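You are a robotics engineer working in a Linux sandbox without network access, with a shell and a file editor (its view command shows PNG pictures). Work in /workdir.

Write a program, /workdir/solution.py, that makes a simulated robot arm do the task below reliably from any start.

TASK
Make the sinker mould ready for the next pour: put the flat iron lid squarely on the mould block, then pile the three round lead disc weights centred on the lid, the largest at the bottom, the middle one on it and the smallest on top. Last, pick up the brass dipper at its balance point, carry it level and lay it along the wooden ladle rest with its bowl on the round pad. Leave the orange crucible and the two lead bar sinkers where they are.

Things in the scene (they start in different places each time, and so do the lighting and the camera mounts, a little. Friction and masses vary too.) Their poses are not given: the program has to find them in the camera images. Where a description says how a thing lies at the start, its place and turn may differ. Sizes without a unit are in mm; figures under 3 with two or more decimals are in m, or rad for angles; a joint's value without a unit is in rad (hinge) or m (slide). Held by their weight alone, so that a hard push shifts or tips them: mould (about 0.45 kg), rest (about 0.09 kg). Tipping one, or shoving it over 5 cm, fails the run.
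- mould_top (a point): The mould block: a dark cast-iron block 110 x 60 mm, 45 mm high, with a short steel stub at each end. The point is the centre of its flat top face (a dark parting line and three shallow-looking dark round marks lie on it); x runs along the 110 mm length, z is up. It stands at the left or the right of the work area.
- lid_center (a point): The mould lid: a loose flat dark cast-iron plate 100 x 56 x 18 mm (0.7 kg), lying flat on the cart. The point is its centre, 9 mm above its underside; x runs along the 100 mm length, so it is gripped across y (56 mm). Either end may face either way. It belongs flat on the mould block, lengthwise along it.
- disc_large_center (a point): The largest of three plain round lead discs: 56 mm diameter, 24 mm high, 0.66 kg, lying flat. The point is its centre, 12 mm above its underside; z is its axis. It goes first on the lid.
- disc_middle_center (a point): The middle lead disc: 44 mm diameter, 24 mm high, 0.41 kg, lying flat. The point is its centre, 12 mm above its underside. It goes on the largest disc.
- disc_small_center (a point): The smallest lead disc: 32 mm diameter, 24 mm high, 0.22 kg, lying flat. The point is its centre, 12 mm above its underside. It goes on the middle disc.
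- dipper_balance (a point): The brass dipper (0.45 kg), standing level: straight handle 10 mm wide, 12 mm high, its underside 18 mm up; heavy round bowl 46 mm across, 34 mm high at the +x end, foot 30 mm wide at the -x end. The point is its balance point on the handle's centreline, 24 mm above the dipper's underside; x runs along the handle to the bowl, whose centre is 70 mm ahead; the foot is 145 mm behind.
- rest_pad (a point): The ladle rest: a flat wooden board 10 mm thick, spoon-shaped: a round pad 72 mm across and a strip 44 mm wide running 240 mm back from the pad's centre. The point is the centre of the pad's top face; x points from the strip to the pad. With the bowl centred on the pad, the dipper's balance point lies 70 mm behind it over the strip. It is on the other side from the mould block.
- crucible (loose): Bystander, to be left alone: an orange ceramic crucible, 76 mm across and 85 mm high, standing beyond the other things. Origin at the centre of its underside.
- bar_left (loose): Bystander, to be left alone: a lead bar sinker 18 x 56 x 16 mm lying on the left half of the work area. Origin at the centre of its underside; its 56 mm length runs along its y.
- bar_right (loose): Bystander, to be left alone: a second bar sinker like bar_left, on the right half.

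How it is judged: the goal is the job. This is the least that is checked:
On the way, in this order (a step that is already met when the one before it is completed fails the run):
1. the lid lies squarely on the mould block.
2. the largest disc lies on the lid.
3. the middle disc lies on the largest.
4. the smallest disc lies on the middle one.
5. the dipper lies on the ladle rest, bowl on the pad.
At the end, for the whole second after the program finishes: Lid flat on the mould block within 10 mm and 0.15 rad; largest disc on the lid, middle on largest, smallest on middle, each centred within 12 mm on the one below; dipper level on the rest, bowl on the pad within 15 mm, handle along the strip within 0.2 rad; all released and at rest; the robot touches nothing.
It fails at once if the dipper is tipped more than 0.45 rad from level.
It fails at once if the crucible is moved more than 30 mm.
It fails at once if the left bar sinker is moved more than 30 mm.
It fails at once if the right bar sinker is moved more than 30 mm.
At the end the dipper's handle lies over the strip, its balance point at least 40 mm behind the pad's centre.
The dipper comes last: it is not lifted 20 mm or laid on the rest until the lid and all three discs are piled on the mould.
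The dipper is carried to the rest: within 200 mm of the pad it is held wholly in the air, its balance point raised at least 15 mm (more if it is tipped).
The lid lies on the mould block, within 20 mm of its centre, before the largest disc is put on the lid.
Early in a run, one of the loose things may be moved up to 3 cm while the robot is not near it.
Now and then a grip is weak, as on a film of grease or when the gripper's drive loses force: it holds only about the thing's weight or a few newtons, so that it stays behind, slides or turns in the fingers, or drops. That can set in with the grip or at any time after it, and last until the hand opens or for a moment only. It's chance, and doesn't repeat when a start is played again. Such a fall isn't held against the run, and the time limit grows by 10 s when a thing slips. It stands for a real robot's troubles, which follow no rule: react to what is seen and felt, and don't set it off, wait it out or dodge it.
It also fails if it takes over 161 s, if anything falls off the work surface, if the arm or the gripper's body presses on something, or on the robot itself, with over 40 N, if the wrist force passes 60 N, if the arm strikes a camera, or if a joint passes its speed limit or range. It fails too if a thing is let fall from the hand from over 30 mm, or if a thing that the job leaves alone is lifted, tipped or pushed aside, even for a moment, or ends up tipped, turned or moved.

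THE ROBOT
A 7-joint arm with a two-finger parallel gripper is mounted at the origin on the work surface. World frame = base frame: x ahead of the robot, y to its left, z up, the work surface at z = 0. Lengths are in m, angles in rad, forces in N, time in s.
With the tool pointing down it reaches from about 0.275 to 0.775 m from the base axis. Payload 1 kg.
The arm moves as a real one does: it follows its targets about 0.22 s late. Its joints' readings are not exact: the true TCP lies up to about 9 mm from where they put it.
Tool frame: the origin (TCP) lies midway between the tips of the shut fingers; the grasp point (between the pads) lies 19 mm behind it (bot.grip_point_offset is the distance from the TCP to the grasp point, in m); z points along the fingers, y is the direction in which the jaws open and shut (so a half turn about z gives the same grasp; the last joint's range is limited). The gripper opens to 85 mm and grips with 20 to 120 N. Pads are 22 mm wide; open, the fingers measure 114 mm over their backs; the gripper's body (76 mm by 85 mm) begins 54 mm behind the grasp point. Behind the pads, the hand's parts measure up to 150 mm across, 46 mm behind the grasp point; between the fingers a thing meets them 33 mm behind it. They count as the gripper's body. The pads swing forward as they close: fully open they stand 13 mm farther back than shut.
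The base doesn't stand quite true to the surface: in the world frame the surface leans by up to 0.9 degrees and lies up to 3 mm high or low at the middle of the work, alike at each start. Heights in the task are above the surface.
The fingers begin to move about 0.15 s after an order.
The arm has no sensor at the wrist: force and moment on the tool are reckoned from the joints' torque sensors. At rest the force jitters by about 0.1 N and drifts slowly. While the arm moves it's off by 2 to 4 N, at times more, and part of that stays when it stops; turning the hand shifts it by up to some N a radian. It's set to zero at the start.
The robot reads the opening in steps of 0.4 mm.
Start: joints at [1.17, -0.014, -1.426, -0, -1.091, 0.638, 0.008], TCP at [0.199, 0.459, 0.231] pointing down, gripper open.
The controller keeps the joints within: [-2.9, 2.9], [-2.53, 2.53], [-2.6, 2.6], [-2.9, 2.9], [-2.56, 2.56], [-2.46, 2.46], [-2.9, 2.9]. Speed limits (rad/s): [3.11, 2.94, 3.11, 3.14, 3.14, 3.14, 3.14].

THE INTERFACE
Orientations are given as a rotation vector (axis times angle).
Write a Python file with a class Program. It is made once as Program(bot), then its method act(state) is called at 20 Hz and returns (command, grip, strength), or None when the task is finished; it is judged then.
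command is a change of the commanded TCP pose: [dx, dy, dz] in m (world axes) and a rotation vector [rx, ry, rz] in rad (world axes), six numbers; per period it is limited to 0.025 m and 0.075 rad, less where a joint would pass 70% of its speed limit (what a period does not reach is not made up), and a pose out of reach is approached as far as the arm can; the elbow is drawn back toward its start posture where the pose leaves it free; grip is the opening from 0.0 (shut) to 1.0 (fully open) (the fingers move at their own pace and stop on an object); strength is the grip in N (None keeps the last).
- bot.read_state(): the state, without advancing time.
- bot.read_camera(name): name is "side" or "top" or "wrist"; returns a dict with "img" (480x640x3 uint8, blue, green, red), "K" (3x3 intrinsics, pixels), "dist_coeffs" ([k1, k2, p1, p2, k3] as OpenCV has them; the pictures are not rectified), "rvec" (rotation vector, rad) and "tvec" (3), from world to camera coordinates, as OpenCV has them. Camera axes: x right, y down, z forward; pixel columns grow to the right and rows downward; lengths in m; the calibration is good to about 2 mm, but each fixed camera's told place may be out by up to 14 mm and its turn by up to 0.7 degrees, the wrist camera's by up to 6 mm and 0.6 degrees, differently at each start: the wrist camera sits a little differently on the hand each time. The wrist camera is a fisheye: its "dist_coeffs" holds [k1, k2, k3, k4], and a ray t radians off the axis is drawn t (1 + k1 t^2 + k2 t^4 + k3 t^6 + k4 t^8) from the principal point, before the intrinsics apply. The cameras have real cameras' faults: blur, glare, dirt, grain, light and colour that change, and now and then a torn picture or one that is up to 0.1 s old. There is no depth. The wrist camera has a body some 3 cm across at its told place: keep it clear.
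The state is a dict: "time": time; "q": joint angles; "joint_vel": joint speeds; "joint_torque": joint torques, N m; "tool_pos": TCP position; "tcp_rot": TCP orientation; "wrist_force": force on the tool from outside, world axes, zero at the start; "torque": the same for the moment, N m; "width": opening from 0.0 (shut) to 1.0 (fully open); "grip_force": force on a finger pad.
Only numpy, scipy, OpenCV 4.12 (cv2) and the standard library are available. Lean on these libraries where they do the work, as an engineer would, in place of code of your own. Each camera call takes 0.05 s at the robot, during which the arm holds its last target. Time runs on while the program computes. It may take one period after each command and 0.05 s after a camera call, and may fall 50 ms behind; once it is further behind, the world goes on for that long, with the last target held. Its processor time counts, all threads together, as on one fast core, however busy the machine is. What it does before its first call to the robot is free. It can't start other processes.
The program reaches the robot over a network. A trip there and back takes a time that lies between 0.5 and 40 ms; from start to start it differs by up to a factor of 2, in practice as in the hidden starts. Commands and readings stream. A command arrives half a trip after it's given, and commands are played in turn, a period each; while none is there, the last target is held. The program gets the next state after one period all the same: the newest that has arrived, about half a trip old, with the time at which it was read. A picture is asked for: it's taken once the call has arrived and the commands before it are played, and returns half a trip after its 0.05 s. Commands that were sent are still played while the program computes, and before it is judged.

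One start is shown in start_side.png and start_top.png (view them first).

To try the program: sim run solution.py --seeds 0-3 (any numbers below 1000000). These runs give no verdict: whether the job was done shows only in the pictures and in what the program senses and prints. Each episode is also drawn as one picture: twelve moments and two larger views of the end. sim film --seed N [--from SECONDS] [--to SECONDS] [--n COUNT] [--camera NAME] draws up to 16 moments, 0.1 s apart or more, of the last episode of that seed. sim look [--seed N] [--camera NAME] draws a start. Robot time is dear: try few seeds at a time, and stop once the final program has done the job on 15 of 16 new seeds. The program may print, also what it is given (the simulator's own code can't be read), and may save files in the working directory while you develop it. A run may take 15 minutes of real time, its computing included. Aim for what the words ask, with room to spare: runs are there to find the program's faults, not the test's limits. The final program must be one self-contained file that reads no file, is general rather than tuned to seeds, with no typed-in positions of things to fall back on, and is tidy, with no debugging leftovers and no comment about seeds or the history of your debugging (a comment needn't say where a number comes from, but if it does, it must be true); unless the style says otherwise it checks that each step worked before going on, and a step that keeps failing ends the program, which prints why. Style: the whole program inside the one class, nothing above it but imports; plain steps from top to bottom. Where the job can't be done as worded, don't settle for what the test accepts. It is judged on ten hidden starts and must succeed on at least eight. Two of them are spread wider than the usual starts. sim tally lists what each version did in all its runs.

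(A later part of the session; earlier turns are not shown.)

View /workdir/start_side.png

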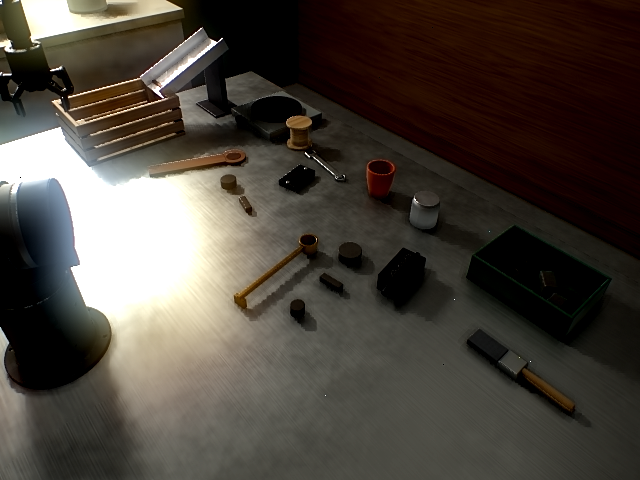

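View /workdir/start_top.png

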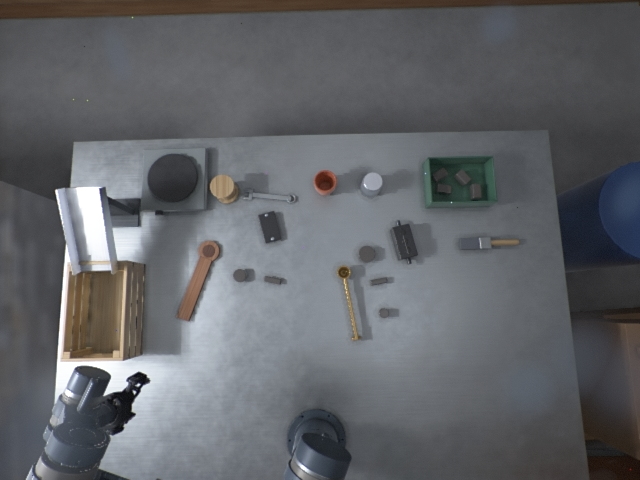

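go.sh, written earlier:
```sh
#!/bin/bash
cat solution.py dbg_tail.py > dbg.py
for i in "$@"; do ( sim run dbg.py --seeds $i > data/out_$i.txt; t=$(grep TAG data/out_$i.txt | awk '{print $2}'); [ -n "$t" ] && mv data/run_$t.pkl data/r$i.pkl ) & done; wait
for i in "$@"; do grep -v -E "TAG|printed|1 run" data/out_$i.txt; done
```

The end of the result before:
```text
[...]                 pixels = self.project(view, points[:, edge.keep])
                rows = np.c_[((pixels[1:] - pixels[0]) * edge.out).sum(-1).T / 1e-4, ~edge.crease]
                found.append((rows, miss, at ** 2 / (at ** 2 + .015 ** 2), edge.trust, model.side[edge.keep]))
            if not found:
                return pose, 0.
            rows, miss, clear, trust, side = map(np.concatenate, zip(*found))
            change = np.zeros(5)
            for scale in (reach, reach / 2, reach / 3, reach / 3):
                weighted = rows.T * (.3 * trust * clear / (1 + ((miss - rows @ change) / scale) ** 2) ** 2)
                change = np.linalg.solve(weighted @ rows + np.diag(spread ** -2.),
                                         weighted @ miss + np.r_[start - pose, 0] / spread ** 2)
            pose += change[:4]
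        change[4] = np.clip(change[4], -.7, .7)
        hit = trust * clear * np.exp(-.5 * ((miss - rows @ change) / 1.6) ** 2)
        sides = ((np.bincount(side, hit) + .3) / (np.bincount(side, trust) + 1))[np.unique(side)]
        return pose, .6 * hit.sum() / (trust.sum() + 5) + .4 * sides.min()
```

```bash
cd /workdir && cat -n solution.py | sed -n 1,440p
```

```bash
cd /workdir && cat -n solution.py | sed -n 441,900p
```

```bash
cd /workdir && cat go.sh dbg_tail.py rep.py ends.py summ.py; sim tally
```

```text
     1	from itertools import product
     2	from types import SimpleNamespace
     3	
     4	import cv2
     5	import numpy as np
     6	from scipy import fft, ndimage
     7	from scipy.optimize import least_squares
     8	from scipy.spatial import cKDTree
     9	from scipy.spatial.transform import Rotation
    10	
    11	
    12	class Program:
    13	    """Piles the lid and the discs on the mould, then lays the dipper on its rest.
    14	
    15	    Things are found by fitting their outlines to wrist camera pictures. Each is measured again
    16	    from close by before it is used, so that the errors of the arm's readings cancel.
    17	    """
    18	
    19	    # A thing is a set of upright prisms (x of centre, half length, half width, bottom, top);
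    20	    # a half width of None makes a cylinder. Its pose is (x, y, z of the underside, yaw).
    21	    PARTS = {
    22	        "rest": [(0, .036, None, 0, .010), (-.120, .120, .022, 0, .010)],
    23	        "dipper": [(.070, .023, None, .030, .034), (-.046, .099, .005, .020, .030),
    24	                   (-.145, .005, .015, .008, .018)],
    25	        "lid": [(0, .050, .028, 0, .018)],
    26	        "mould": [(0, .055, .030, 0, .045), (0, .073, .006, .020, .028)],
    27	        "large": [(0, .028, None, 0, .024)],
    28	        "middle": [(0, .022, None, 0, .024)],
    29	        "small": [(0, .016, None, 0, .024)],
    30	        "first bar": [(0, .028, .009, 0, .016)],
    31	        "second bar": [(0, .028, .009, 0, .016)],
    32	    }
    33	    DISCS = ("large", "middle", "small")
    34	    SUPPORT = {"lid": "mould", "large": "lid", "middle": "large", "small": "middle", "dipper": "rest"}
    35	    GRIP_WIDTH = {"lid": .056, "large": .056, "middle": .044, "small": .032, "dipper": .010}
    36	    # How a thing stands out from the table: the weights of being darker and of being warmer.
    37	    IRON, LEAD, WARM = (1., 0.), (.35, 2.2), (0., .6)
    38	    LOOKS = {"rest": WARM, "dipper": WARM, "lid": IRON, "mould": IRON, "large": LEAD,
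    39	             "middle": LEAD, "small": LEAD, "first bar": LEAD, "second bar": LEAD}
    40	    # How far inside its true outline a thing's upper edge shows: bevels shrink it, strong colour bleeds out.
    41	    INSET = {"rest": -.001, "dipper": .0005, "large": .0005, "middle": .0005, "small": .0005}
    42	    MIDDLE = (.5, 0.)       # of the work area
    43	    PERIOD = .05
    44	    TURN_RATE = 1.2         # of the hand, rad/s
    45	    FULL_OPENING = .085
    46	    SOFT, FIRM = 20., 45.   # grips: squeezing a thing that stands also presses it down
    47	    TIP_UNSEEN = .008       # the finger tips touch this much sooner than their picture suggests
    48	    EYE_AHEAD = .083        # from the TCP to the wrist camera, along the tool's x
    49	    CLUTTER_TOP = .09       # height taken for things that have no model
    50	    FAINT, FOUND, CLEAR, SURE = .27, .37, .47, .6  # grades of a fit's score
    51	    TRIES = 5
    52	
    53	    def __init__(self, bot):
    54	        self.bot = bot
    55	        self.models = {name: self.outline(name) for name in self.PARTS}
    56	        self.poses = {}
    57	        self.clutter = None
    58	        self.floor = 0.
    59	        self.slope = np.zeros(2)
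    60	        self.eye_shift = np.zeros(3)
    61	        self.opening = self.FULL_OPENING
    62	        self.strength = self.SOFT
    63	        self.held = None
    64	        self.state = None
    65	        self.steps = self.job()
    66	
    67	    def act(self, state):
    68	        self.state = state
    69	        try:
    70	            return next(self.steps, None)
    71	        except RuntimeError as reason:
    72	            self.report(f"stopped, because {reason}")
    73	            return None
    74	
    75	    # ------------------------------------------------------------------ the job
    76	
    77	    def job(self):
    78	        self.take_bearings()
    79	        yield from self.survey()
    80	        for name in ("lid", "large", "middle", "small"):
    81	            yield from self.put_in_place(name)
    82	        if not (yield from self.inspect("rest")):
    83	            raise RuntimeError("the rest is not seen well enough")
    84	        yield from self.put_in_place("dipper")
    85	        self.report("done")
    86	
    87	    def report(self, text):
    88	        print(f"{self.state['time']:.1f} s: {text}")
    89	
    90	    def survey(self):
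    91	        """Fly over the work area, calibrate the wrist camera and find every thing."""
    92	        pictures = []
    93	        for stations in ([(.40, .36), (.48, .18), (.38, 0), (.48, -.18), (.40, -.36)],
    94	                         [(.52, -.30), (.34, -.18), (.54, 0), (.34, .18), (.52, .30)]):
    95	            for x, y in stations:
    96	                yield from self.glide([x, y, .22], 0.)
    97	                pictures.append((yield from self.photograph()))
    98	            self.calibrate_eye(pictures)
    99	            views = [self.make_view(*picture) for picture in pictures]
   100	            scores = self.find_all(views)
   101	            if min(scores.values()) >= self.FAINT:
   102	                break
   103	        else:
   104	            raise RuntimeError(f"cannot find the {min(scores, key=scores.get)}")
   105	        for name in reversed(scores):
   106	            if scores[name] < self.CLEAR:
   107	                yield from self.confirm(name, 0.)
   108	
   109	    def put_in_place(self, name):
   110	        """Pick, carry, set down and check, starting over from wherever a slip leaves the thing."""
   111	        for _ in range(self.TRIES):
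   112	            if not (yield from self.inspect(name)):
   113	                self.report(f"the {name} is not seen well enough")
   114	                continue
   115	            if self.lies_right(name):
   116	                return
   117	            if not (yield from self.pick(name)):
   118	                self.report(f"the {name} was not gripped")
   119	                continue
   120	            if not ((yield from self.carry(name)) and (yield from self.set_down(name))):
   121	                self.report(f"the {name} slipped from the fingers")
   122	                if not (yield from self.find_again(name)):
   123	                    raise RuntimeError(f"the {name} is not seen lying flat anywhere")
   124	                if not self.lies_right(name):
   125	                    continue
   126	            if (yield from self.check_placed(name)):
   127	                return
   128	            self.report(f"the {name} does not lie right")
   129	        raise RuntimeError(f"the {name} is not in place after {self.TRIES} tries")
   130	
   131	    def inspect(self, name):
   132	        """Measure a thing from straight above and from over its grasp; look at its neighbours too."""
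   133	        pose = self.poses[name]
   134	        yaw = self.plan_grasp(name).yaw if name in self.SUPPORT else self.wrist_yaw(pose, pose[3])
   135	        above = yield from self.confirm(name, yaw)
   136	        for other, at in list(self.poses.items()):
   137	            covered = other == "mould" and not self.on_table("lid")
   138	            if other != name and self.on_table(other) and not covered and self.gap(other, at, self.poses[name]) < .11:
   139	                self.relocate(other, [above], .04)
   140	        if name in self.SUPPORT:
   141	            grasp = self.plan_grasp(name)
   142	            self.opening = grasp.opening
   143	            yield from self.travel([*grasp.tcp[:2], self.top(name) + .03], grasp.yaw)
   144	        else:
   145	            yield from self.travel(self.poses[name][:3] + self.turn(pose[3]) @ [-.13, 0, .07], yaw)
   146	        near = yield from self.look()
   147	        pose, score = self.fit(name, [above, near], self.poses[name], (.01, .01, .008, .1))
   148	        pose, score = self.polish(name, [above, near], pose, score, pose[2], .002)
   149	        if score < self.FAINT:
   150	            return False
   151	        if not self.stacked(name, self.poses[name]):
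   152	            pose[2] += np.clip(self.height(pose), -.002, .003) - self.height(pose)
   153	        self.poses[name] = pose
   154	        return True
   155	
   156	    def confirm(self, name, yaw):
   157	        """Look straight down on a thing and update its pose, searching for it if it has gone."""
   158	        self.opening = self.FULL_OPENING
   159	        view = yield from self.look_down_on(self.poses[name], yaw, self.top(name) + .07)
   160	        if self.relocate(name, [view], .045) < self.FOUND:
   161	            yield from self.find_again(name)
   162	            view = yield from self.look_down_on(self.poses[name], yaw, self.top(name) + .07)
   163	            self.relocate(name, [view], .045)
   164	        return view
   165	
   166	    def pick(self, name):
   167	        """Grip a measured thing and lift it clear. Returns whether it was gripped."""
   168	        if name == "lid" and self.lid_room(self.poses["dipper"]) < .002:
   169	            yield from self.ease_dipper_aside()
   170	            if not (yield from self.inspect(name)) or self.lid_room(self.poses["dipper"]) < 0:
   171	                return False
   172	        if not (yield from self.grip(name)):
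   173	            return False
   174	        yield from self.glide(self.aim + [0, 0, .009], self.yaw, speed=.015)
   175	        if self.state["grip_force"] < self.FIRM / 3 and not self.dropped():
   176	            yield from self.lower(self.aim[2] - .013, .012, 5.)
   177	            yield from self.let_go(name, self.GRIP_WIDTH[name] + .008)
   178	            return False
   179	        yield from self.glide(self.aim + [0, 0, .018], self.yaw, speed=.08)
   180	        return True
   181	
   182	    def grip(self, name):
   183	        """From above a measured thing: go down, close softly, take its weight and grip firmly."""
   184	        grasp = self.plan_grasp(name, self.yaw)
   185	        self.opening, self.strength = grasp.opening, self.SOFT
   186	        yield from self.glide([*grasp.tcp[:2], self.aim[2]], grasp.yaw, speed=.1)
   187	        brink = self.top(name) + .004 - self.pad_setback(grasp.opening)
   188	        yield from self.glide([*grasp.tcp[:2], brink], grasp.yaw, speed=.08)
   189	        yield from self.wait(.2)
   190	        if (yield from self.lower(grasp.tcp[2], .013, 6.)):
   191	            yield from self.let_go(name, grasp.opening)
   192	            return False
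   193	        self.opening = 0.
   194	        yield from self.fingers_stop()
   195	        width = self.state["width"] * self.FULL_OPENING
   196	        if abs(width - self.GRIP_WIDTH[name]) > .004 or self.state["grip_force"] < self.SOFT / 2:
   197	            yield from self.let_go(name, grasp.opening)
   198	            return False
   199	        pose = self.poses[name]
   200	        offset = (pose[:3] - self.state["tool_pos"]) @ self.turn(self.yaw) * [1, 0, 1]
   201	        self.held = SimpleNamespace(name=name, width=width, offset=offset, turn=pose[3] - self.yaw)
   202	        yield from self.glide(self.aim + [0, 0, .004], self.yaw, speed=.02)
   203	        self.strength = self.FIRM
   204	        return True
   205	
   206	    def ease_dipper_aside(self):
   207	        """Shift the dipper, barely off the table, so that the lid can be taken without catching it."""
   208	        self.report("the dipper is in the way of the lid")
   209	        if not (yield from self.inspect("dipper")):
   210	            return
   211	        shift, twist = self.plan_shift()
   212	        if (yield from self.grip("dipper")):
   213	            yield from self.glide(self.aim + shift, self.yaw + twist, speed=.03)
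   214	            yield from self.settle()
   215	            yield from self.lower(self.aim[2] - .004, .006, 4.)
   216	            self.poses["dipper"][[0, 1, 3]] = self.held_pose()[[0, 1, 3]]
   217	            yield from self.let_go("dipper", self.GRIP_WIDTH["dipper"] + .008)
   218	
   219	    def carry(self, name):
   220	        """Bring the held thing over its place. Returns whether it is still held."""
   221	        if name != "dipper":
   222	            base = "mould" if name == "lid" else "lid"
   223	            tcp, yaw = self.placing_pose(name)
   224	            views, back = [], .045 if name == "lid" else .025
   225	            for aside in (0., -.09 * np.sign(tcp[1])):
   226	                views.append((yield from self.look_down_on(self.poses[base], yaw, tcp[2] + .03, back, aside)))
   227	                if self.dropped():
   228	                    return False
   229	                score = self.relocate(base, views, .04)
   230	                if score >= (self.CLEAR if name == "lid" else self.FOUND):
   231	                    break
   232	            if score < self.FOUND:
   233	                self.report(f"the {base} is hard to see, so its last measured place is used")
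   234	        tcp, yaw = self.placing_pose(name)
   235	        yield from self.travel(tcp + [0, 0, .02], yaw)
   236	        yield from self.settle()
   237	        return not self.dropped()
   238	
   239	    def set_down(self, name):
   240	        """Lower the held thing until it is felt to rest, then let go and rise."""
   241	        tcp, _ = self.placing_pose(name)
   242	        if not (yield from self.lower(tcp[2] + .004, .012, 5.)):
   243	            yield from self.lower(tcp[2] - .009, .006, 4.)
   244	        if self.dropped():
   245	            return False
   246	        pose, seat = self.held_pose(), self.top(self.SUPPORT[name])
   247	        pose[2] = np.clip(pose[2], seat - .005, seat + .005) if name == "lid" else seat
   248	        self.poses[name] = pose
   249	        yield from self.let_go(name, self.GRIP_WIDTH[name] + .02)
   250	        return True
   251	
   252	    def let_go(self, name, opening):
   253	        """Open the fingers and rise clear of a thing."""
   254	        self.held, self.opening = None, opening
   255	        yield from self.fingers_stop()
   256	        yield from self.glide([*self.aim[:2], max(self.top(name) + .035, self.aim[2] + .02)], self.yaw, speed=.1)
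   257	
   258	    def check_placed(self, name):
   259	        """Look whether a thing lies squarely on its support."""
   260	        pose = self.poses[name]
   261	        if np.linalg.norm(self.aim[:2] - pose[:2]) > .02:
   262	            yield from self.travel([*pose[:2], self.top(name) + .035], self.wrist_yaw(pose, self.goal(name)[3]))
   263	        views = [(yield from self.look())]
   264	        self.opening = self.FULL_OPENING
   265	        views.append((yield from self.look_down_on(pose, self.yaw, self.aim[2], aside=-.11 * np.sign(pose[1]))))
   266	        seen = self.relocate(name, views, .03) >= self.FAINT or (yield from self.find_again(name))
   267	        return seen and self.lies_right(name)
   268	
   269	    def lies_right(self, name):
   270	        error = self.poses[name] - self.goal(name)
   271	        askew = 0 if name in self.DISCS else self.wrap(error[3], 2 * np.pi if name == "dipper" else np.pi)
   272	        return np.hypot(*error[:2]) < (.006 if name == "lid" else .007) and abs(error[2]) < .01 and abs(askew) < .07
   273	
   274	    def find_again(self, name):
   275	        """Search the table and a thing's support for it, nearby first. Returns whether it was found."""
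   276	        if self.held:
   277	            self.held, self.opening = None, self.GRIP_WIDTH[name] + .008
   278	        yield from self.glide([*self.aim[:2], max(self.aim[2], .15)], self.yaw)
   279	        self.opening = self.FULL_OPENING
   280	        last, views = self.poses[name], []
   281	        side = np.copysign(1, last[1])
   282	        for radius, stations in ((.15, [last[:2] + (-.08, y * side) for y in (.02, -.11)]),
   283	                                 (.9, [(.42, y * side) for y in (.36, .12, -.12, -.36)])):
   284	            for station in stations:
   285	                yield from self.travel([*self.reachable(station), .2], 0.)
   286	                views.append((yield from self.look()))
   287	            low, high = np.maximum(last[:2] - radius, (.15, -.6)), np.minimum(last[:2] + radius, (.85, .6))
   288	            finds = [self.locate(name, views, low, high, last[2] - self.height(last))]
   289	            if name in self.SUPPORT:
   290	                goal = self.goal(name)
   291	                finds.append(self.locate(name, views, goal[:2] - .05, goal[:2] + .05, goal[2]))
   292	            pose, score = max(finds, key=lambda find: find[1])
   293	            if score > (self.CLEAR if radius < .9 else self.FOUND):
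   294	                self.poses[name] = pose
   295	                return True
   296	        return False
   297	
   298	    # ------------------------------------------------------------------ planning
   299	
   300	    def goal(self, name):
   301	        """The pose in which a thing belongs."""
   302	        support = self.SUPPORT[name]
   303	        goal = self.poses["lid" if name in self.DISCS else support].copy()
   304	        goal[2] = self.top(support)
   305	        if name == "dipper":
   306	            goal[:3] -= self.turn(goal[3]) @ [.070, 0, 0]
   307	        return goal
   308	
   309	    def placing_pose(self, name):
   310	        """TCP and yaw that put the held thing at its goal."""
   311	        goal = self.goal(name)
   312	        yaw = goal[3] - self.held.turn
   313	        if name == "dipper":
   314	            yaw = self.yaw + self.wrap(yaw - self.yaw, 2 * np.pi)
   315	        else:
   316	            yaw = self.wrist_yaw(goal, goal[3] if name in self.DISCS else yaw)
   317	        return goal[:3] - self.turn(yaw) @ self.held.offset, yaw
   318	
   319	    def wrist_yaw(self, place, yaw):
   320	        """Of a yaw and its half turn, the one that keeps the last joint nearest mid range."""
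   321	        bearing = np.arctan2(place[1], place[0])
   322	        return bearing + self.wrap(yaw - bearing, np.pi)
   323	
   324	    def plan_grasp(self, name, yaw=None):
   325	        """The grasp that keeps the hand clear of the neighbours while staying near the thing's centre."""
   326	        pose, width = self.poses[name], self.GRIP_WIDTH[name]
   327	        if name in self.DISCS:
   328	            turns = np.arange(-1.5, 1.6, .125)
   329	            yaws = [yaw] if yaw is not None else [self.wrist_yaw(pose, turn) for turn in turns]
   330	        else:
   331	            yaws = [self.wrist_yaw(pose, pose[3])]
   332	        shifts = {"lid": np.arange(-4, 5) * .006, "dipper": (0, -.004, .004)}.get(name, (0,))
   333	        tips = {"lid": (.0045,), "dipper": (.012, .0195, .021)}.get(name, (.006,))
   334	        options = list(product(yaws, shifts, tips, (.024, .016, .010, .006)))
   335	        grasps, hands = [], []
   336	        for yaw, shift, tip, play in options:
   337	            tcp = pose[:3] + self.turn(yaw) @ [shift, 0, tip - self.pad_setback(width)]
   338	            hands.append(self.hand_points(width + play) @ self.turn(yaw).T + tcp + [0, 0, self.pad_setback(width)])
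   339	            grasps.append(SimpleNamespace(tcp=tcp, yaw=yaw, opening=width + play))
   340	        hands, room = np.array(hands), np.full(len(options), .02)
   341	        for gap, top in self.obstacles(name):
   342	            room = np.minimum(room, np.where(hands[..., 2] < top + .002, gap(hands), 1.).min(1))
   343	        yaw, shift, tip, play = np.array(options).T
   344	        leeway = np.minimum(room, play / 2)
   345	        merit = (2 * np.minimum(leeway, .005) + .3 * leeway + .1 * room
   346	                 - .3 * np.abs(shift) - .4 * tip - .0006 * np.abs(yaw))
   347	        return grasps[np.argmax(merit)]
   348	
   349	    def lid_room(self, dipper):
   350	        """How far a dipper in this pose keeps from the lid and from the fingers that take the lid."""
   351	        lid = self.poses["lid"]
   352	        if not self.on_table("lid"):
   353	            return 1.
   354	        fingers = self.hand_points(self.GRIP_WIDTH["lid"] + .008)
   355	        fingers = fingers[fingers[:, 2] < .03] @ self.turn(lid[3]).T + lid[:3]
   356	        grasps = [self.gap("dipper", dipper, fingers + self.turn(lid[3]) @ [x, 0, 0]).min() for x in (-.012, 0, .012)]
   357	        return min(self.gap("dipper", dipper, self.footprint("lid", lid)).min(), max(grasps))
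   358	
   359	    def plan_shift(self):
   360	        """A small move and twist of the dipper that frees the lid and comes no nearer to anything close."""
   361	        pose, best = self.poses["dipper"], (-np.inf, np.zeros(3), 0.)
   362	        obstacles = list(self.obstacles("dipper"))
   363	        before = np.array([gap(self.footprint("dipper", pose)).min() for gap, _ in obstacles])
   364	        for along, across, twist in product((0, -.015, .015), np.arange(-.03, .031, .0075), (0, -.08, .08, -.16, .16)):
   365	            change = np.r_[self.turn(pose[3]) @ [along, across, 0], twist]
   366	            prints = np.array([self.footprint("dipper", pose + share * change) for share in (.5, 1.)])
   367	            after = np.array([gap(prints).min() for gap, _ in obstacles])
   368	            crowding = np.maximum(np.minimum(before - .001, .008) - after, 0).sum()
   369	            effort = .05 * np.hypot(along, across) + .005 * abs(twist)
   370	            merit = min(self.lid_room(pose + change), .01) - 3 * crowding - effort
   371	            if merit > best[0]:
   372	                best = merit, change[:3], twist
   373	        return best[1:]
   374	
   375	    def hand_points(self, opening):
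   376	        """Outermost points of the hand, as (along the tool's x, across, height over the finger tips)."""
   377	        half = opening / 2
   378	        rings = [(.011, half, 0), (.011, half + .008, 0), (.011, half + .015, .008), (.019, half + .022, .03),
   379	                 (.019, half + .034, .04), (.019, .075, .048), (.04, .043, .06)]
   380	        points = [(x * i, y * j, z) for x, y, z in rings for i in (-1, -.5, 0, .5, 1) for j in (-1, 1)]
   381	        return np.array(points + [(self.EYE_AHEAD + x, y, .115) for x in (-.02, .02) for y in (-.028, 0, .028)])
   382	
   383	    def obstacles(self, skip=None):
   384	        """For each part of each thing, and for the clutter: a gap function and the height of its top."""
   385	        for name, pose in self.poses.items():
   386	            if name != skip:
   387	                for part in self.PARTS[name]:
   388	                    yield (lambda points, a=part, b=pose: self.part_gap(a, self.to_local(b, points))), pose[2] + part[4]
   389	        if self.clutter is not None:
   390	            yield (lambda points: self.clutter.query(points[..., :2])[0]), self.floor + self.CLUTTER_TOP
   391	
   392	    def reachable(self, xy):
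   393	        radius = np.linalg.norm(xy)
   394	        return np.array(xy) * np.clip(radius, .3, .75) / radius
   395	
   396	    # ------------------------------------------------------------------ motion
   397	
   398	    def take_bearings(self):
   399	        """With the arm at rest, take its pose as the commanded one and note any lean of the hand."""
   400	        tool = Rotation.from_rotvec(self.state["tcp_rot"]).as_matrix()
   401	        self.aim = np.array(self.state["tool_pos"])
   402	        self.yaw = np.arctan2(tool[1, 0], tool[0, 0])
   403	        lean = np.cross(tool[:, 2], [0, 0, -1.])
   404	        self.righting = lean * (np.linalg.norm(lean) > .008)
   405	
   406	    def step(self, aim, yaw):
   407	        command = np.r_[aim - self.aim, self.righting + [0, 0, yaw - self.yaw]]
   408	        self.aim, self.yaw, self.righting = np.array(aim), yaw, np.zeros(3)
   409	        return command, self.opening / self.FULL_OPENING, self.strength
   410	
   411	    def wait(self, seconds):
   412	        for _ in range(round(seconds / self.PERIOD)):
   413	            yield self.step(self.aim, self.yaw)
   414	
   415	    def settle(self):
   416	        yield from self.wait(.25)
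   417	        for _ in range(20):
   418	            if np.abs(self.state["joint_vel"]).max() < .008:
   419	                break
   420	            yield from self.wait(self.PERIOD)
   421	
   422	    def fingers_stop(self):
   423	        yield from self.wait(.3)
   424	        for _ in range(15):
   425	            before = self.state["width"]
   426	            yield from self.wait(.15)
   427	            if abs(self.state["width"] - before) < .006:
   428	                break
   429	
   430	    def follow(self, path, speed):
   431	        """Run smoothly along rows of (x, y, z, yaw); stop short if the held thing is lost."""
   432	        legs = np.diff(path, axis=0)
   433	        spans = np.maximum(np.linalg.norm(legs[:, :3], axis=1) / speed, np.abs(legs[:, 3]) / self.TURN_RATE)
   434	        times = np.r_[0, np.cumsum(spans + 1e-6)]
   435	        ticks = np.arange(1, np.ceil(times[-1] / self.PERIOD) + 1) * self.PERIOD
   436	        rows = np.column_stack([np.interp(ticks, times, column) for column in np.transpose(path)])
   437	        for size in (7, 3) if speed > .2 else (5,):
   438	            rows = np.pad(np.vstack([path[0], rows]), ((size // 2, size // 2), (0, 0)), mode="edge")
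   439	            rows = ndimage.uniform_filter1d(rows, size, axis=0, mode="nearest")[1:]
   440	        for row in rows:
```

```text
   441	            if self.dropped():
   442	                return
   443	            yield self.step(row[:3], row[3])
   444	
   445	    def glide(self, goal, yaw, speed=.42):
   446	        yield from self.follow(np.array([[*self.aim, self.yaw], [*goal, yaw]]), speed)
   447	
   448	    def travel(self, goal, yaw):
   449	        """Go straight to a pose as seen from above, rising over whatever is in the way."""
   450	        path = np.linspace([*self.aim, self.yaw], [*goal, yaw], 40)
   451	        points = np.vstack([self.hand_points(opening) for opening in (.01, self.FULL_OPENING)])
   452	        name = self.held.name if self.held else None
   453	        if self.held:
   454	            points = np.vstack([points, self.footprint(name, [*self.held.offset, self.held.turn])])
   455	        swept = points @ self.turn(path[:, 3]).transpose(0, 2, 1) + path[:, None, :3]
   456	        needed = np.full(len(path), -1.)
   457	        headroom = .017 if name == "dipper" else .02
   458	        for gap, top in self.obstacles(name):
   459	            needed = np.maximum(needed, np.where(gap(swept) < .018, top + headroom - points[:, 2], -1.).max(1))
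   460	        run = np.linalg.norm(path[:, :2] - path[0, :2], axis=1) + .1 * np.abs(path[:, 3] - path[0, 3])
   461	        raised = path.copy()
   462	        raised[:, 2] = np.maximum(path[:, 2], (needed - .5 * np.maximum(np.abs(run[:, None] - run) - .02, 0)).max(1))
   463	        yield from self.follow(np.vstack([path[0], raised, path[-1]]), .27 if self.held else .42)
   464	
   465	    def lower(self, z, speed, limit):
   466	        """Go straight down to a height. Stops and returns True if the hand is pushed back by over `limit` N."""
   467	        rest, spare = self.state["wrist_force"][2], 5
   468	        while spare and not self.dropped():
   469	            if self.state["wrist_force"][2] - rest > limit:
   470	                yield self.step([*self.aim[:2], max(self.aim[2], self.state["tool_pos"][2])], self.yaw)
   471	                return True
   472	            spare -= self.aim[2] <= z
   473	            yield self.step([*self.aim[:2], max(z, self.aim[2] - speed * self.PERIOD)], self.yaw)
   474	        return False
   475	
   476	    def dropped(self):
   477	        """Whether the fingers have closed on nothing; if so, the thing is taken to be below them."""
   478	        if self.held is None or self.state["width"] * self.FULL_OPENING > self.held.width - .005:
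   479	            return False
   480	        pose = self.poses[self.held.name] = self.held_pose()
   481	        pose[2] -= self.height(pose)
   482	        return True
   483	
   484	    def held_pose(self):
   485	        return np.r_[self.state["tool_pos"] + self.turn(self.yaw) @ self.held.offset, self.yaw + self.held.turn]
   486	
   487	    # ------------------------------------------------------------------ geometry
   488	
   489	    @staticmethod
   490	    def wrap(angle, period):
   491	        return (angle + period / 2) % period - period / 2
   492	
   493	    @staticmethod
   494	    def turn(yaw):
   495	        return Rotation.from_rotvec(np.multiply.outer(yaw, [0., 0., 1.])).as_matrix()
   496	
   497	    @staticmethod
   498	    def pad_setback(opening):
   499	        """How far the finger tips, which swing on an arc, stand behind the TCP at an opening."""
   500	        return .0572 - np.sqrt(.0575 ** 2 - (opening / 2 - .0055) ** 2)
   501	
   502	    def top(self, name):
   503	        return self.poses[name][2] + self.PARTS[name][0][4]
   504	
   505	    def height(self, pose):
   506	        return pose[2] - self.floor - self.slope @ (pose[:2] - self.MIDDLE)
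   507	
   508	    def on_table(self, name):
   509	        return self.height(self.poses[name]) < .025
   510	
   511	    def stacked(self, name, pose):
   512	        """Whether a pose is up on the thing's support rather than on the table."""
   513	        return name in self.SUPPORT and self.height(pose) > (.007 if name == "dipper" else .03)
   514	
   515	    def to_local(self, pose, points):
   516	        return (points[..., :2] - pose[:2]) @ self.turn(pose[3])[:2, :2]
   517	
   518	    @staticmethod
   519	    def part_gap(part, local):
   520	        """Signed distance from points in a thing's frame to the footprint of one of its parts."""
   521	        cx, a, b = part[:3]
   522	        x, y = np.abs(local[..., 0] - cx), np.abs(local[..., 1])
   523	        if b is None:
   524	            return np.hypot(x, y) - a
   525	        return np.hypot(np.maximum(x - a, 0), np.maximum(y - b, 0)) + np.minimum(np.maximum(x - a, y - b), 0)
   526	
   527	    def gap(self, name, pose, points):
   528	        local = self.to_local(pose, points)
   529	        return np.min([self.part_gap(part, local) for part in self.PARTS[name]], axis=0)
   530	
   531	    def footprint(self, name, pose):
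   532	        model = self.models[name]
   533	        return (model.points[model.upper] * [1, 1, 0]) @ self.turn(pose[3]).T + pose[:3]
   534	
   535	    def outline(self, name):
   536	        """Points along a thing's upper and lower edges, with outward normals, grouped by side."""
   537	        angle = np.linspace(0, 2 * np.pi, 44, endpoint=False)
   538	        circle, rows = np.c_[np.cos(angle), np.sin(angle)], []
   539	        for part in self.PARTS[name]:
   540	            cx, a, b, bottom, top = part
   541	            if b is None:
   542	                xy, normal = a * circle, circle
   543	            else:
   544	                u, v = (np.linspace(.002 - half, half - .002, max(3, int(half / .002))) for half in (a, b))
   545	                xy = np.vstack([np.c_[u, 0 * u + b], np.c_[0 * v + a, v]])
   546	                normal = np.repeat([[0., 1.], [1., 0.]], [len(u), len(v)], axis=0)
   547	                xy, normal = np.vstack([xy, -xy]), np.vstack([normal, -normal])
   548	            xy = xy + [cx, 0]
   549	            side = np.rint(np.arctan2(normal[:, 1], normal[:, 0]) / (np.pi / 2)) % 4
   550	            if b is None and len(self.PARTS[name]) > 1:  # the bowl and the pad count as a side of their own
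   551	                side[:] = 5
   552	            free = np.ones(len(xy), bool)
   553	            for other in self.PARTS[name]:
   554	                free &= other is part or self.part_gap(other, xy) > .001
   555	            rows += [np.c_[xy - inset * normal, 0 * side + z, normal, 0 * side + (z == top), side][free]
   556	                     for z, inset in ((top, self.INSET.get(name, 0.)), (bottom, 0.))]
   557	        if name == "lid":  # its two bright studs tell it from the mould and show it on the mould
   558	            ring, ones = circle[::3], np.ones(len(circle[::3]))
   559	            rows += [np.c_[.0058 * ring + [x, 0], .020 * ones, -ring, ones, 4 * ones] for x in (-.042, .042)]
   560	        rows = np.vstack(rows)
   561	        normals = np.c_[rows[:, 3:5], np.zeros(len(rows))]
   562	        return SimpleNamespace(points=rows[:, :3], normals=normals, tangents=np.cross([0, 0, 1.], normals),
   563	                               upper=rows[:, 5] > 0, side=rows[:, 6].astype(int))
   564	
   565	    # ------------------------------------------------------------------ pictures
   566	
   567	    def photograph(self):
   568	        """A wrist picture taken at rest: the median of three, which rejects a torn or stale one."""
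   569	        yield from self.settle()
   570	        shots = [self.bot.read_camera("wrist") for _ in range(3)]
   571	        self.state = self.bot.read_state()
   572	        self.take_bearings()
   573	        a, b, c = (shot["img"] for shot in shots)
   574	        return dict(shots[-1], img=np.maximum(np.minimum(a, b), np.minimum(np.maximum(a, b), c))), self.state
   575	
   576	    def look(self):
   577	        return self.make_view(*(yield from self.photograph()))
   578	
   579	    def look_down_on(self, pose, yaw, z, back=0., aside=0.):
   580	        """Take a picture with the camera over a place, or back or aside from it, and the TCP at height z."""
   581	        xy = pose[:2] + self.turn(yaw)[:2, :2] @ [-self.EYE_AHEAD - back, aside]
   582	        yield from self.travel([*self.reachable(xy), z], yaw)
   583	        return (yield from self.look())
   584	
   585	    def make_view(self, shot, state):
   586	        tool = Rotation.from_rotvec(state["tcp_rot"]).as_matrix()
   587	        rot = Rotation.from_rotvec(np.ravel(shot["rvec"])).as_matrix()
   588	        log = cv2.log(cv2.GaussianBlur(cv2.medianBlur(shot["img"], 3).astype(np.float32), (0, 0), 1.) + 15)
   589	        warmth = cv2.GaussianBlur(log[..., 2] - log[..., 0], (0, 0), 1.)
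   590	        warmth -= np.median(warmth[40:300:4, 120:520:4])
   591	        return SimpleNamespace(
   592	            light=cv2.transform(log, np.full((1, 3), 1 / 3)), warmth=warmth,
   593	            drab=cv2.erode((warmth < .33).astype(np.float32), np.ones((9, 9))),
   594	            K=np.array(shot["K"], float), dist=np.array(shot["dist_coeffs"], float), rot=rot,
   595	            eye=tool @ self.eye_shift - rot.T @ np.ravel(shot["tvec"]), tool=tool,
   596	            tcp=np.array(state["tool_pos"]), opening=state["width"] * self.FULL_OPENING)
   597	
   598	    @staticmethod
   599	    def project(view, points):
   600	        rays = (points.reshape(-1, 3) - view.eye) @ view.rot.T
   601	        flat = rays[:, :2] / np.maximum(rays[:, 2:], 1e-3)
   602	        return cv2.fisheye.distortPoints(flat[None], view.K, view.dist).reshape(points.shape[:-1] + (2,))
   603	
   604	    @staticmethod
   605	    def sample(image, pixels):
   606	        return cv2.remap(image, pixels.astype(np.float32), None, cv2.INTER_LINEAR, borderMode=cv2.BORDER_REPLICATE)
   607	
   608	    def in_sight(self, view, points, pixels):
   609	        """Which points are in the picture and not behind the hand."""
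   610	        seen = (np.abs(pixels[..., 0] - 320) < 300) & (np.abs(pixels[..., 1] - 240) < 234)
   611	        eye, local = (view.eye - view.tcp) @ view.tool, (points - view.tcp) @ view.tool
   612	        for face in (-.012, .012):
   613	            share = (eye[0] - face) / np.maximum(eye[0] - local[..., 0], 1e-6)
   614	            y, z = (eye[i] + share * (local[..., i] - eye[i]) for i in (1, 2))
   615	            beside = np.abs(y) - view.opening / 2
   616	            finger = (z < .003 - self.TIP_UNSEEN - self.pad_setback(view.opening)) & (beside > -.003)
   617	            seen &= ~((share < 1) & (beside < .02 - np.minimum(z + .02, 0)) & (finger | (z < -.055)))
   618	        return seen
   619	
   620	    def plan_view(self, view, grid, z):
   621	        """Pixels at which a view shows a level grid of points, and how much to trust each."""
   622	        points = np.dstack([grid, np.full(grid.shape[:2], z)])
   623	        pixels = self.project(view, points)
   624	        slant = ((grid[..., 0] - view.eye[0]) ** 2 + (grid[..., 1] - view.eye[1]) ** 2) / (view.eye[2] - z) ** 2
   625	        return pixels, self.in_sight(view, points, pixels) / (1 + 3 * slant) ** 2
   626	
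   627	    def calibrate_eye(self, pictures):
   628	        """Shift the told place of the wrist camera so that the open finger pads appear where they are."""
   629	        self.eye_shift = np.zeros(3)
   630	        views = [self.make_view(*picture) for picture in pictures]
   631	        view, light = views[0], np.mean([v.light for v in views], axis=0)
   632	        half, tip = view.opening / 2, -self.pad_setback(view.opening) - self.TIP_UNSEEN
   633	        points, tangents = [], []
   634	        for side in (-1, 1):
   635	            corners = np.array([[.011, half + .004, tip], [.011, half, tip], [-.011, half, tip],
   636	                                [-.011, half, tip - .033]]) * [1, side, 1]
   637	            for a, b in zip(corners, corners[1:]):
   638	                points += [a + share * (b - a) for share in np.linspace(.1, .9, 14)]
   639	                tangents += [side * (b - a) * .02] * 14
   640	        points = np.array(points) @ view.tool.T + view.tcp
   641	        along = self.project(view, points + np.array(tangents) @ view.tool.T) - self.project(view, points)
   642	        out = along[:, ::-1] * [-1, 1] / np.linalg.norm(along, axis=1, keepdims=True)
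   643	        for span, count in ((.015, 21), (.0016, 9), (.0005, 7)):
   644	            shifts = self.eye_shift + np.stack(np.meshgrid(*[np.linspace(-span, span, count)] * 3), -1).reshape(-1, 3)
   645	            pixels = self.project(view, points - (shifts @ view.tool.T)[:, None])
   646	            contrast = np.tanh(3 * (self.sample(light, pixels + out) - self.sample(light, pixels - out))).mean(1)
   647	            self.eye_shift = shifts[np.argmax(contrast)]
   648	
   649	    # ------------------------------------------------------------------ finding things
   650	
   651	    def find_all(self, views):
   652	        """Find all things and return their scores. Clear fits claim their places before doubtful ones."""
   653	        self.poses, self.clutter, scores = {}, None, {}
   654	        while len(scores) < len(self.PARTS):
   655	            wanted = [name for name in self.PARTS if name not in scores]
   656	            if wanted[0] in ("rest", "dipper"):
   657	                wanted = wanted[:1]
   658	            finds = [(name, *find) for name in wanted for find in self.search(name, views, *self.region(name), self.floor)]
   659	            if not finds:
   660	                return {wanted[0]: 0.}
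   661	            for rank, (name, pose, score) in enumerate(sorted(finds, key=lambda find: -find[2])):
   662	                if (rank == 0 or score >= self.CLEAR) and name not in scores and not self.overlaps(name, pose, self.poses):
   663	                    self.poses[name], scores[name] = self.polish(name, views, pose, score, self.floor, .006)
   664	            self.floor = np.median([pose[2] for pose in self.poses.values()])
   665	            if wanted == ["dipper"]:
   666	                self.map_clutter(views)
   667	        self.fit_table()
   668	        return scores
   669	
   670	    def fit_table(self):
   671	        """Fit a plane to the heights at which the things were found, and stand them on it."""
   672	        places = np.array([pose[:3] for pose in self.poses.values()])
   673	        rows = np.c_[np.ones(len(places)), places[:, :2] - self.MIDDLE]
   674	        plane = least_squares(lambda p: np.r_[rows @ p - places[:, 2], .1 * p[1:]], np.zeros(3), loss="soft_l1", f_scale=.002).x
   675	        self.floor, self.slope = plane[0], plane[1:]
   676	        for pose in self.poses.values():
   677	            pose[2] -= self.height(pose)
   678	
   679	    def region(self, name):
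   680	        """Corners of the part of the work area in which a thing can start."""
   681	        low, high = np.array([.28, -.55]), np.array([.74, .55])
   682	        if name == "mould":
   683	            (low if self.poses["rest"][1] < 0 else high)[1] = 0.
   684	        return low, high
   685	
   686	    def map_clutter(self, views):
   687	        """Note the places, well over the table, at which every view shows something unknown."""
   688	        grid = np.stack(np.meshgrid(np.arange(.2, .9, .008), np.arange(-.65, .65, .008)), -1)
   689	        odd, count = np.ones(grid.shape[:2], bool), np.zeros(grid.shape[:2])
   690	        for view in views:
   691	            pixels, trust = self.plan_view(view, grid, self.floor + .05)
   692	            odd &= (np.abs(self.sample(view.warmth, pixels)) > .22) | (trust < .02)
   693	            count += trust >= .02
   694	        for name in ("rest", "dipper"):
   695	            odd &= self.gap(name, self.poses[name], grid) > .025
   696	        odd = ndimage.binary_opening(odd & (count > 0), np.ones((3, 3)))
   697	        if odd.any():
   698	            self.clutter = cKDTree(grid[ndimage.binary_dilation(odd)])
   699	
   700	    def relocate(self, name, views, radius):
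   701	        """Look for a thing around its last place, favouring that place. Returns the score."""
   702	        old, z_spread = self.poses[name], .002 if len(views) > 1 else .0004  # one view says little of height
   703	        pose, score = self.fit(name, views, old, (.01, .01, z_spread, .1))
   704	        if score < self.SURE:
   705	            elsewhere, its_score = self.locate(name, views, old[:2] - radius, old[:2] + radius, old[2], z_spread)
   706	            if its_score > max(score + .07, self.FOUND):
   707	                pose, score = elsewhere, its_score
   708	        if score >= self.FOUND:
   709	            self.poses[name] = pose
   710	        return score
   711	
   712	    def locate(self, name, views, low, high, z, z_spread=.006):
   713	        """The best of a search's fits, and its score."""
   714	        finds = self.search(name, views, low, high, z, z_spread)
   715	        if not finds:
   716	            return None, 0.
   717	        return self.polish(name, views, *max(finds, key=lambda find: find[1]), z, z_spread)
   718	
   719	    def search(self, name, views, low, high, z, z_spread=.006):
   720	        """Fits of a thing standing at about height z within a rectangle, clear of the other things."""
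   721	        others = {other: pose for other, pose in self.poses.items()
   722	                  if other != name and pose[2] - .005 < z + .008 < self.top(other)}
   723	        if name in self.DISCS and self.stacked(name, np.r_[(low + high) / 2, z]):
   724	            centre, steps = (low + high) / 2, np.arange(-.018, .019, .006)
   725	            starts = [np.r_[centre + (x, y), z, 0] for x in steps for y in steps]
   726	        else:
   727	            starts = [start for start in self.candidates(name, views, low, high, z, others)
   728	                      if not self.overlaps(name, start, others)][:8]
   729	        finds = [self.fit(name, views, start, (.02, .02, z_spread, .3)) for start in starts]
   730	        return [(pose, score) for pose, score in finds if not self.overlaps(name, pose, others)]
   731	
   732	    def polish(self, name, views, pose, score, z, z_spread):
   733	        """Refit from places around a doubtful find, which may have caught the edge of the thing's shadow."""
   734	        best = pose, score
   735	        if score < self.SURE:
   736	            for axis, reach in product((0, 1), (-.024, -.016, -.008, .008, .016, .024)):
   737	                start = np.r_[pose[:2] + reach * self.turn(pose[3])[:2, axis], z, pose[3]]
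   738	                best = max(best, self.fit(name, views, start, (.02, .02, z_spread, .3)), key=lambda find: find[1])
   739	        return best
   740	
   741	    def overlaps(self, name, pose, others):
   742	        if self.clutter is not None and self.clutter.query(pose[:2])[0] < .008:
   743	            return True
   744	        inner = .6 * self.footprint(name, pose) + .4 * pose[:3]
   745	        return any(np.mean(self.gap(other, at, inner) < .002) > .25 for other, at in others.items())
   746	
   747	    def candidates(self, name, views, low, high, z, others):
   748	        """Poses at which a thing's footprint best matches the silhouette edges, mapped to a plan."""
   749	        cell, model, (darker, warmer) = .003, self.models[name], self.LOOKS[name]
   750	        reach = np.abs(model.points[:, :2]).max() + .01
   751	        margin = min(reach, .12)
   752	        grid = np.stack(np.meshgrid(*[np.arange(a - margin, b + margin, cell) for a, b in zip(low, high)]), -1)
   753	        place = grid[..., 0] + 1j * grid[..., 1]
   754	        edges, total = np.zeros(place.shape, complex), np.full(place.shape, .05)
   755	        for view in views:
   756	            image = darker * view.light - warmer * view.warmth
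   757	            for height, outward in zip(self.PARTS[name][0][3:], (-1, 1)):
   758	                pixels, trust = self.plan_view(view, grid, z + height)
   759	                dy, dx = np.gradient(self.sample(image, pixels))
   760	                if self.LOOKS[name] != self.WARM:
   761	                    dx, dy = np.array([dx, dy]) * self.sample(view.drab, pixels)
   762	                slope, size = dx + 1j * dy, np.hypot(dx, dy) + 1e-9
   763	                away = (slope.conj() * (place - complex(*view.eye[:2]))).real / size
   764	                edges += slope * trust * np.clip(.5 + outward * away / .04, 0, 1) / np.hypot(size, .04)
   765	                total += trust / 2
   766	        for other, at in others.items():
   767	            edges[self.gap(other, at, grid) < .004] = 0
   768	        shape = [fft.next_fast_len(size + int((reach - margin) / cell)) for size in place.shape]
   769	        spectrum = fft.fft2((edges / total).astype(np.complex64), shape)
   770	        points, normals = (array[model.upper] @ [1, 1j, 0] for array in (model.points, model.normals))
   771	        yaws = [0.] if name in self.DISCS else np.arange(-np.pi, np.pi, .07) if reach > .1 else np.arange(-1.57, 1.57, .11)
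   772	        best, best_yaw = np.full(place.shape, -np.inf), np.zeros(place.shape)
   773	        for yaw in yaws:
   774	            kernel, at = np.zeros(shape, np.complex64), points * np.exp(1j * yaw) / cell
   775	            np.add.at(kernel, (np.rint(at.imag).astype(int), np.rint(at.real).astype(int)), normals * np.exp(1j * yaw))
   776	            match = fft.ifft2(spectrum * fft.fft2(kernel).conj()).real[:place.shape[0], :place.shape[1]]
   777	            best_yaw[match > best] = yaw
   778	            best = np.maximum(best, match)
   779	        peak = (best == ndimage.maximum_filter(best, 7)) & ((grid >= low) & (grid <= high)).all(-1) & (np.abs(place) < .81)
   780	        found = np.c_[grid[peak], np.full(peak.sum(), z), best_yaw[peak]]
   781	        return found[np.argsort(-best[peak])][:20]
   782	
   783	    def edge_profiles(self, name, view, pose, reach):
   784	        """Edge strength along the outward normal of each of a model's points that a view shows."""
   785	        model, (darker, warmer), turn = self.models[name], self.LOOKS[name], self.turn(pose[3])
   786	        points = model.points @ turn.T + pose[:3]
   787	        sight = view.eye - points
   788	        sight /= np.linalg.norm(sight, axis=1, keepdims=True)
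   789	        facing = ((model.normals @ turn.T * sight).sum(1) > .1) & (model.side != 4)
   790	        pixels, ahead = self.project(view, np.stack([points, points + .001 * model.tangents @ turn.T]))
   791	        keep = (model.upper | facing) & self.in_sight(view, points, pixels) & (sight[:, 2] > .55)
   792	        if keep.sum() < 6:
   793	            return None
   794	        along = (ahead - pixels)[keep]
   795	        out = along[:, ::-1] * [-1, 1] / np.linalg.norm(along, axis=1, keepdims=True)
   796	        line = pixels[keep, None] + out[:, None] * np.arange(-reach - 1, reach + 2)[:, None]
   797	        light, warmth = (np.gradient(self.sample(image, line), axis=1)[:, 1:-1] for image in (view.light, view.warmth))
   798	        strength = np.maximum(darker * light - warmer * warmth, .6 * darker * np.abs(light))
   799	        crease = (model.upper & facing)[keep]
   800	        strength[crease] = darker * np.abs(light[crease])
   801	        trust = np.where(crease, .15, 1.) * sight[keep, 2] ** 4
   802	        if name != "lid" and self.stacked(name, pose):  # lead on lead and brass on wood show by their shading
   803	            strength, trust = np.maximum(strength, .8 * np.abs(light)), sight[keep, 2]
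   804	        if self.LOOKS[name] != self.WARM:
   805	            drab = self.sample(view.drab, line[:, 1:-1])
   806	            strength, trust = strength * drab, trust * (.5 + .5 * drab[:, reach])
   807	        return SimpleNamespace(keep=keep, out=out, strength=strength, crease=crease, trust=trust)
   808	
   809	    def fit(self, name, views, start, spread):
   810	        """Pull a model's edges onto those in the views. Returns the pose and a score from 0 to 1.
   811	
   812	        `spread` says how far each pose number may be from the start. A fifth unknown takes up
   813	        the fraction of a pixel by which blur swells or shrinks the silhouette.
   814	        """
   815	        model, pose, spread = self.models[name], np.array(start, float), np.r_[spread, .6]
   816	        reaches = (7, 5, 3, 3)
   817	        if name != "lid" and self.stacked(name, pose):  # its height is known, and the edges below it are only a few pixels away
   818	            reaches, spread[2] = (4, 3, 3), min(spread[2], .001)
   819	        for reach in reaches:
   820	            nudged = pose + np.vstack([np.zeros(4), np.eye(4) * 1e-4])
   821	            points = model.points @ self.turn(nudged[:, 3]).transpose(0, 2, 1) + nudged[:, None, :3]
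   822	            offsets, found = np.arange(-reach, reach + 1), []
   823	            for view in views:
   824	                edge = self.edge_profiles(name, view, pose, reach)
   825	                if edge is None:
   826	                    continue
   827	                peak = np.argmax((edge.strength * np.exp(-.5 * (offsets / reach) ** 2))[:, 1:-1], axis=1) + 1
   828	                before, at, after = (edge.strength[np.arange(len(peak)), peak + i] for i in (-1, 0, 1))
   829	                miss = offsets[peak] + np.clip(.5 * (after - before) / np.maximum(2 * at - before - after, 1e-6), -1, 1)
   830	                pixels = self.project(view, points[:, edge.keep])
   831	                rows = np.c_[((pixels[1:] - pixels[0]) * edge.out).sum(-1).T / 1e-4, ~edge.crease]
   832	                found.append((rows, miss, at ** 2 / (at ** 2 + .015 ** 2), edge.trust, model.side[edge.keep]))
   833	            if not found:
   834	                return pose, 0.
   835	            rows, miss, clear, trust, side = map(np.concatenate, zip(*found))
   836	            change = np.zeros(5)
   837	            for scale in (reach, reach / 2, reach / 3, reach / 3):
   838	                weighted = rows.T * (.3 * trust * clear / (1 + ((miss - rows @ change) / scale) ** 2) ** 2)
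   839	                change = np.linalg.solve(weighted @ rows + np.diag(spread ** -2.),
   840	                                         weighted @ miss + np.r_[start - pose, 0] / spread ** 2)
   841	            pose += change[:4]
   842	        change[4] = np.clip(change[4], -.7, .7)
   843	        hit = trust * clear * np.exp(-.5 * ((miss - rows @ change) / 1.6) ** 2)
   844	        sides = ((np.bincount(side, hit) + .3) / (np.bincount(side, trust) + 1))[np.unique(side)]
   845	        return pose, .6 * hit.sum() / (trust.sum() + 5) + .4 * sides.min()
```

```text
#!/bin/bash
cat solution.py dbg_tail.py > dbg.py
for i in "$@"; do ( sim run dbg.py --seeds $i > data/out_$i.txt; t=$(grep TAG data/out_$i.txt | awk '{print $2}'); [ -n "$t" ] && mv data/run_$t.pkl data/r$i.pkl ) & done; wait
for i in "$@"; do grep -v -E "TAG|printed|1 run" data/out_$i.txt; done

import pickle, os, time
Base=Program
np.set_printoptions(precision=4,suppress=True,linewidth=150)
class Program(Base):
    def __init__(s,bot):
        s.log=[];s.pics=[];s.fits=[];s.ev=[];s.depth=0
        super().__init__(bot)
    def note(s,*a):
        s.ev.append('%.2f '%s.state['time']+' '.join(str(x) for x in a))
    def act(s,st):
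        try: r=super().act(st)
        except Exception:
            import traceback; print(traceback.format_exc()); r=None
        s.log.append((st,s.aim.copy(),s.yaw,s.opening,s.held.name if s.held else None))
        if r is None or len(s.log)%4==0:
            with open('data/run_%s.pkl'%s.tag(),'ab') as f:
                L=dict(log=s.log,pics=s.pics,fits=s.fits,ev=s.ev); n=getattr(s,'_n',{})
                pickle.dump(({k:v[n.get(k,0):] for k,v in L.items()},s.eye_shift,s.poses),f); s._n={k:len(v) for k,v in L.items()}
        return r
    def tag(s):
        if not hasattr(s,'_t'): s._t=os.urandom(3).hex(); print('TAG',s._t)
        return s._t
    def make_view(s,shot,state):
        v=super().make_view(shot,state)
        for i,p in enumerate(s.pics):
            if p[0] is shot: v.id=i;break
        else: v.id=len(s.pics); s.pics.append((shot,state))
        return v
    def fit(s,name,views,start,spread):
        r=super().fit(name,views,start,spread)
        if not s.depth:
            s.fits.append((name,[v.id for v in views],r[0].copy(),r[1],np.array(start),spread)); s.note('fit',name,[v.id for v in views],r[0][:4],'d',(r[0]-start)[:4],round(r[1],2))
        return r
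    def search(s,name,views,*a):
        s.depth+=1; R=super().search(name,views,*a); s.depth-=1
        if not R: return R
        r=max(R,key=lambda f:f[1])
        s.fits.append((name,[v.id for v in views],r[0].copy(),r[1],None,a)); s.note('locate',name,[v.id for v in views],r[0][:4],round(r[1],2),sorted([round(float(f[1]),2) for f in R])[::-1][1:4]); return R
    def plan_grasp(s,*a):
        g=super().plan_grasp(*a); s.note('grasp',a[0],g.tcp,round(g.yaw,2),round(g.opening,3)); return g
    def lower(s,z,v,l):
        r=yield from super().lower(z,v,l); s.note('lower to %.4f'%z,r,s.state['tool_pos'],s.state['wrist_force'].round(1)); return r
    def fingers_stop(s):
        yield from super().fingers_stop(); s.note('fingers %.1f mm %.1f N'%(s.state['width']*85,s.state['grip_force']),s.state['wrist_force'].round(1))
    def lies_right(s,name):
        r=super().lies_right(name); s.note('PLACED',name,r,(s.poses[name]-s.goal(name))[:4]); return r
s=open('solution.py').read()
def rep(a,b):
    global s
    assert a in s,a
    s=s.replace(a,b)
def cut(a,b,new):
    global s
    i=s.index(a);j=s.index(b,i); s=s[:i]+new+s[j:]
def done(): open('solution.py','w').write(s)
import cv2,numpy as np,sys,glob,os
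ims=[]
for s in sys.argv[1:]:
    f=max(glob.glob('pics/film_*_%s.png'%s),key=os.path.getmtime); im=cv2.imread(f)
    a=cv2.resize(im[675:,:600],(480,360)); b=cv2.resize(im[675+110:675+350,720:1040],(480,360),interpolation=cv2.INTER_CUBIC)
    cv2.putText(b,s,(5,25),0,.9,(0,255,255),2); ims.append(np.hstack([a,b]))
if len(ims)%2: ims.append(ims[0]*0)
cv2.imwrite('pics/b.png',np.vstack([np.hstack(ims[i:i+2]) for i in range(0,len(ims),2)]))
from ev import *
import numpy as np,re
for i in sys.argv[1:]:
    d=load(i); print('==',i,d['eye'].round(4))
    low=[e for e in d['ev'] if ' fit ' in e and float(e.split()[-1])<.43]
    print('\n'.join(e[:130] for e in d['ev'] if 'PLACED' in e or e in low or ('locate' in e and float(e.split()[0])<12 and float(re.search(r'\] (0\.\d+) \[',e)[1])<.45)))
versions 1-3: 10 runs
version 4, dbg.py: 1 runs, on seeds 11; peak wrist force 12 N, highest fall 0 mm, largest shift of a thing to be left alone 0 mm
version 5, dbg.py: 1 runs, on seeds 10; peak wrist force 47 N, highest fall 0 mm, largest shift of a thing to be left alone 0 mm
version 6, dbg.py: 1 runs, on seeds 11; peak wrist force 23 N, highest fall 0 mm, largest shift of a thing to be left alone 0 mm
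version 7, dbg.py: 1 runs, on seeds 3; peak wrist force 1 N, highest fall 0 mm, largest shift of a thing to be left alone 0 mm
version 8, dbg.py: 1 runs, on seeds 3; peak wrist force 34 N, highest fall 5 mm, largest shift of a thing to be left alone 0 mm
version 9, dbg.py: 2 runs, on seeds 3,14; peak wrist force 30 N, highest fall 0 mm, largest shift of a thing to be left alone 0 mm
version 10, dbg.py: 4 runs, on seeds 2,6,9,15; peak wrist force 28 N, highest fall 0 mm, largest shift of a thing to be left alone 0 mm
version 11, dbg.py: 4 runs, on seeds 100-103; peak wrist force 30 N, highest fall 0 mm, largest shift of a thing to be left alone 0 mm
version 12, dbg2.py: 1 runs, on seeds 105; peak wrist force 19 N, highest fall 0 mm, largest shift of a thing to be left alone 0 mm
version 13, dbg1.py: 1 runs, on seeds 104; peak wrist force 28 N, highest fall 6 mm, largest shift of a thing to be left alone 0 mm
version 14, dbg.py: 3 runs, on seeds 106-108; peak wrist force 28 N, highest fall 0 mm, largest shift of a thing to be left alone 0 mm
version 15, dbg2.py: 1 runs, on seeds 105; peak wrist force 22 N, highest fall 11 mm, largest shift of a thing to be left alone 0 mm
The program as it stands hasn't run.
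```

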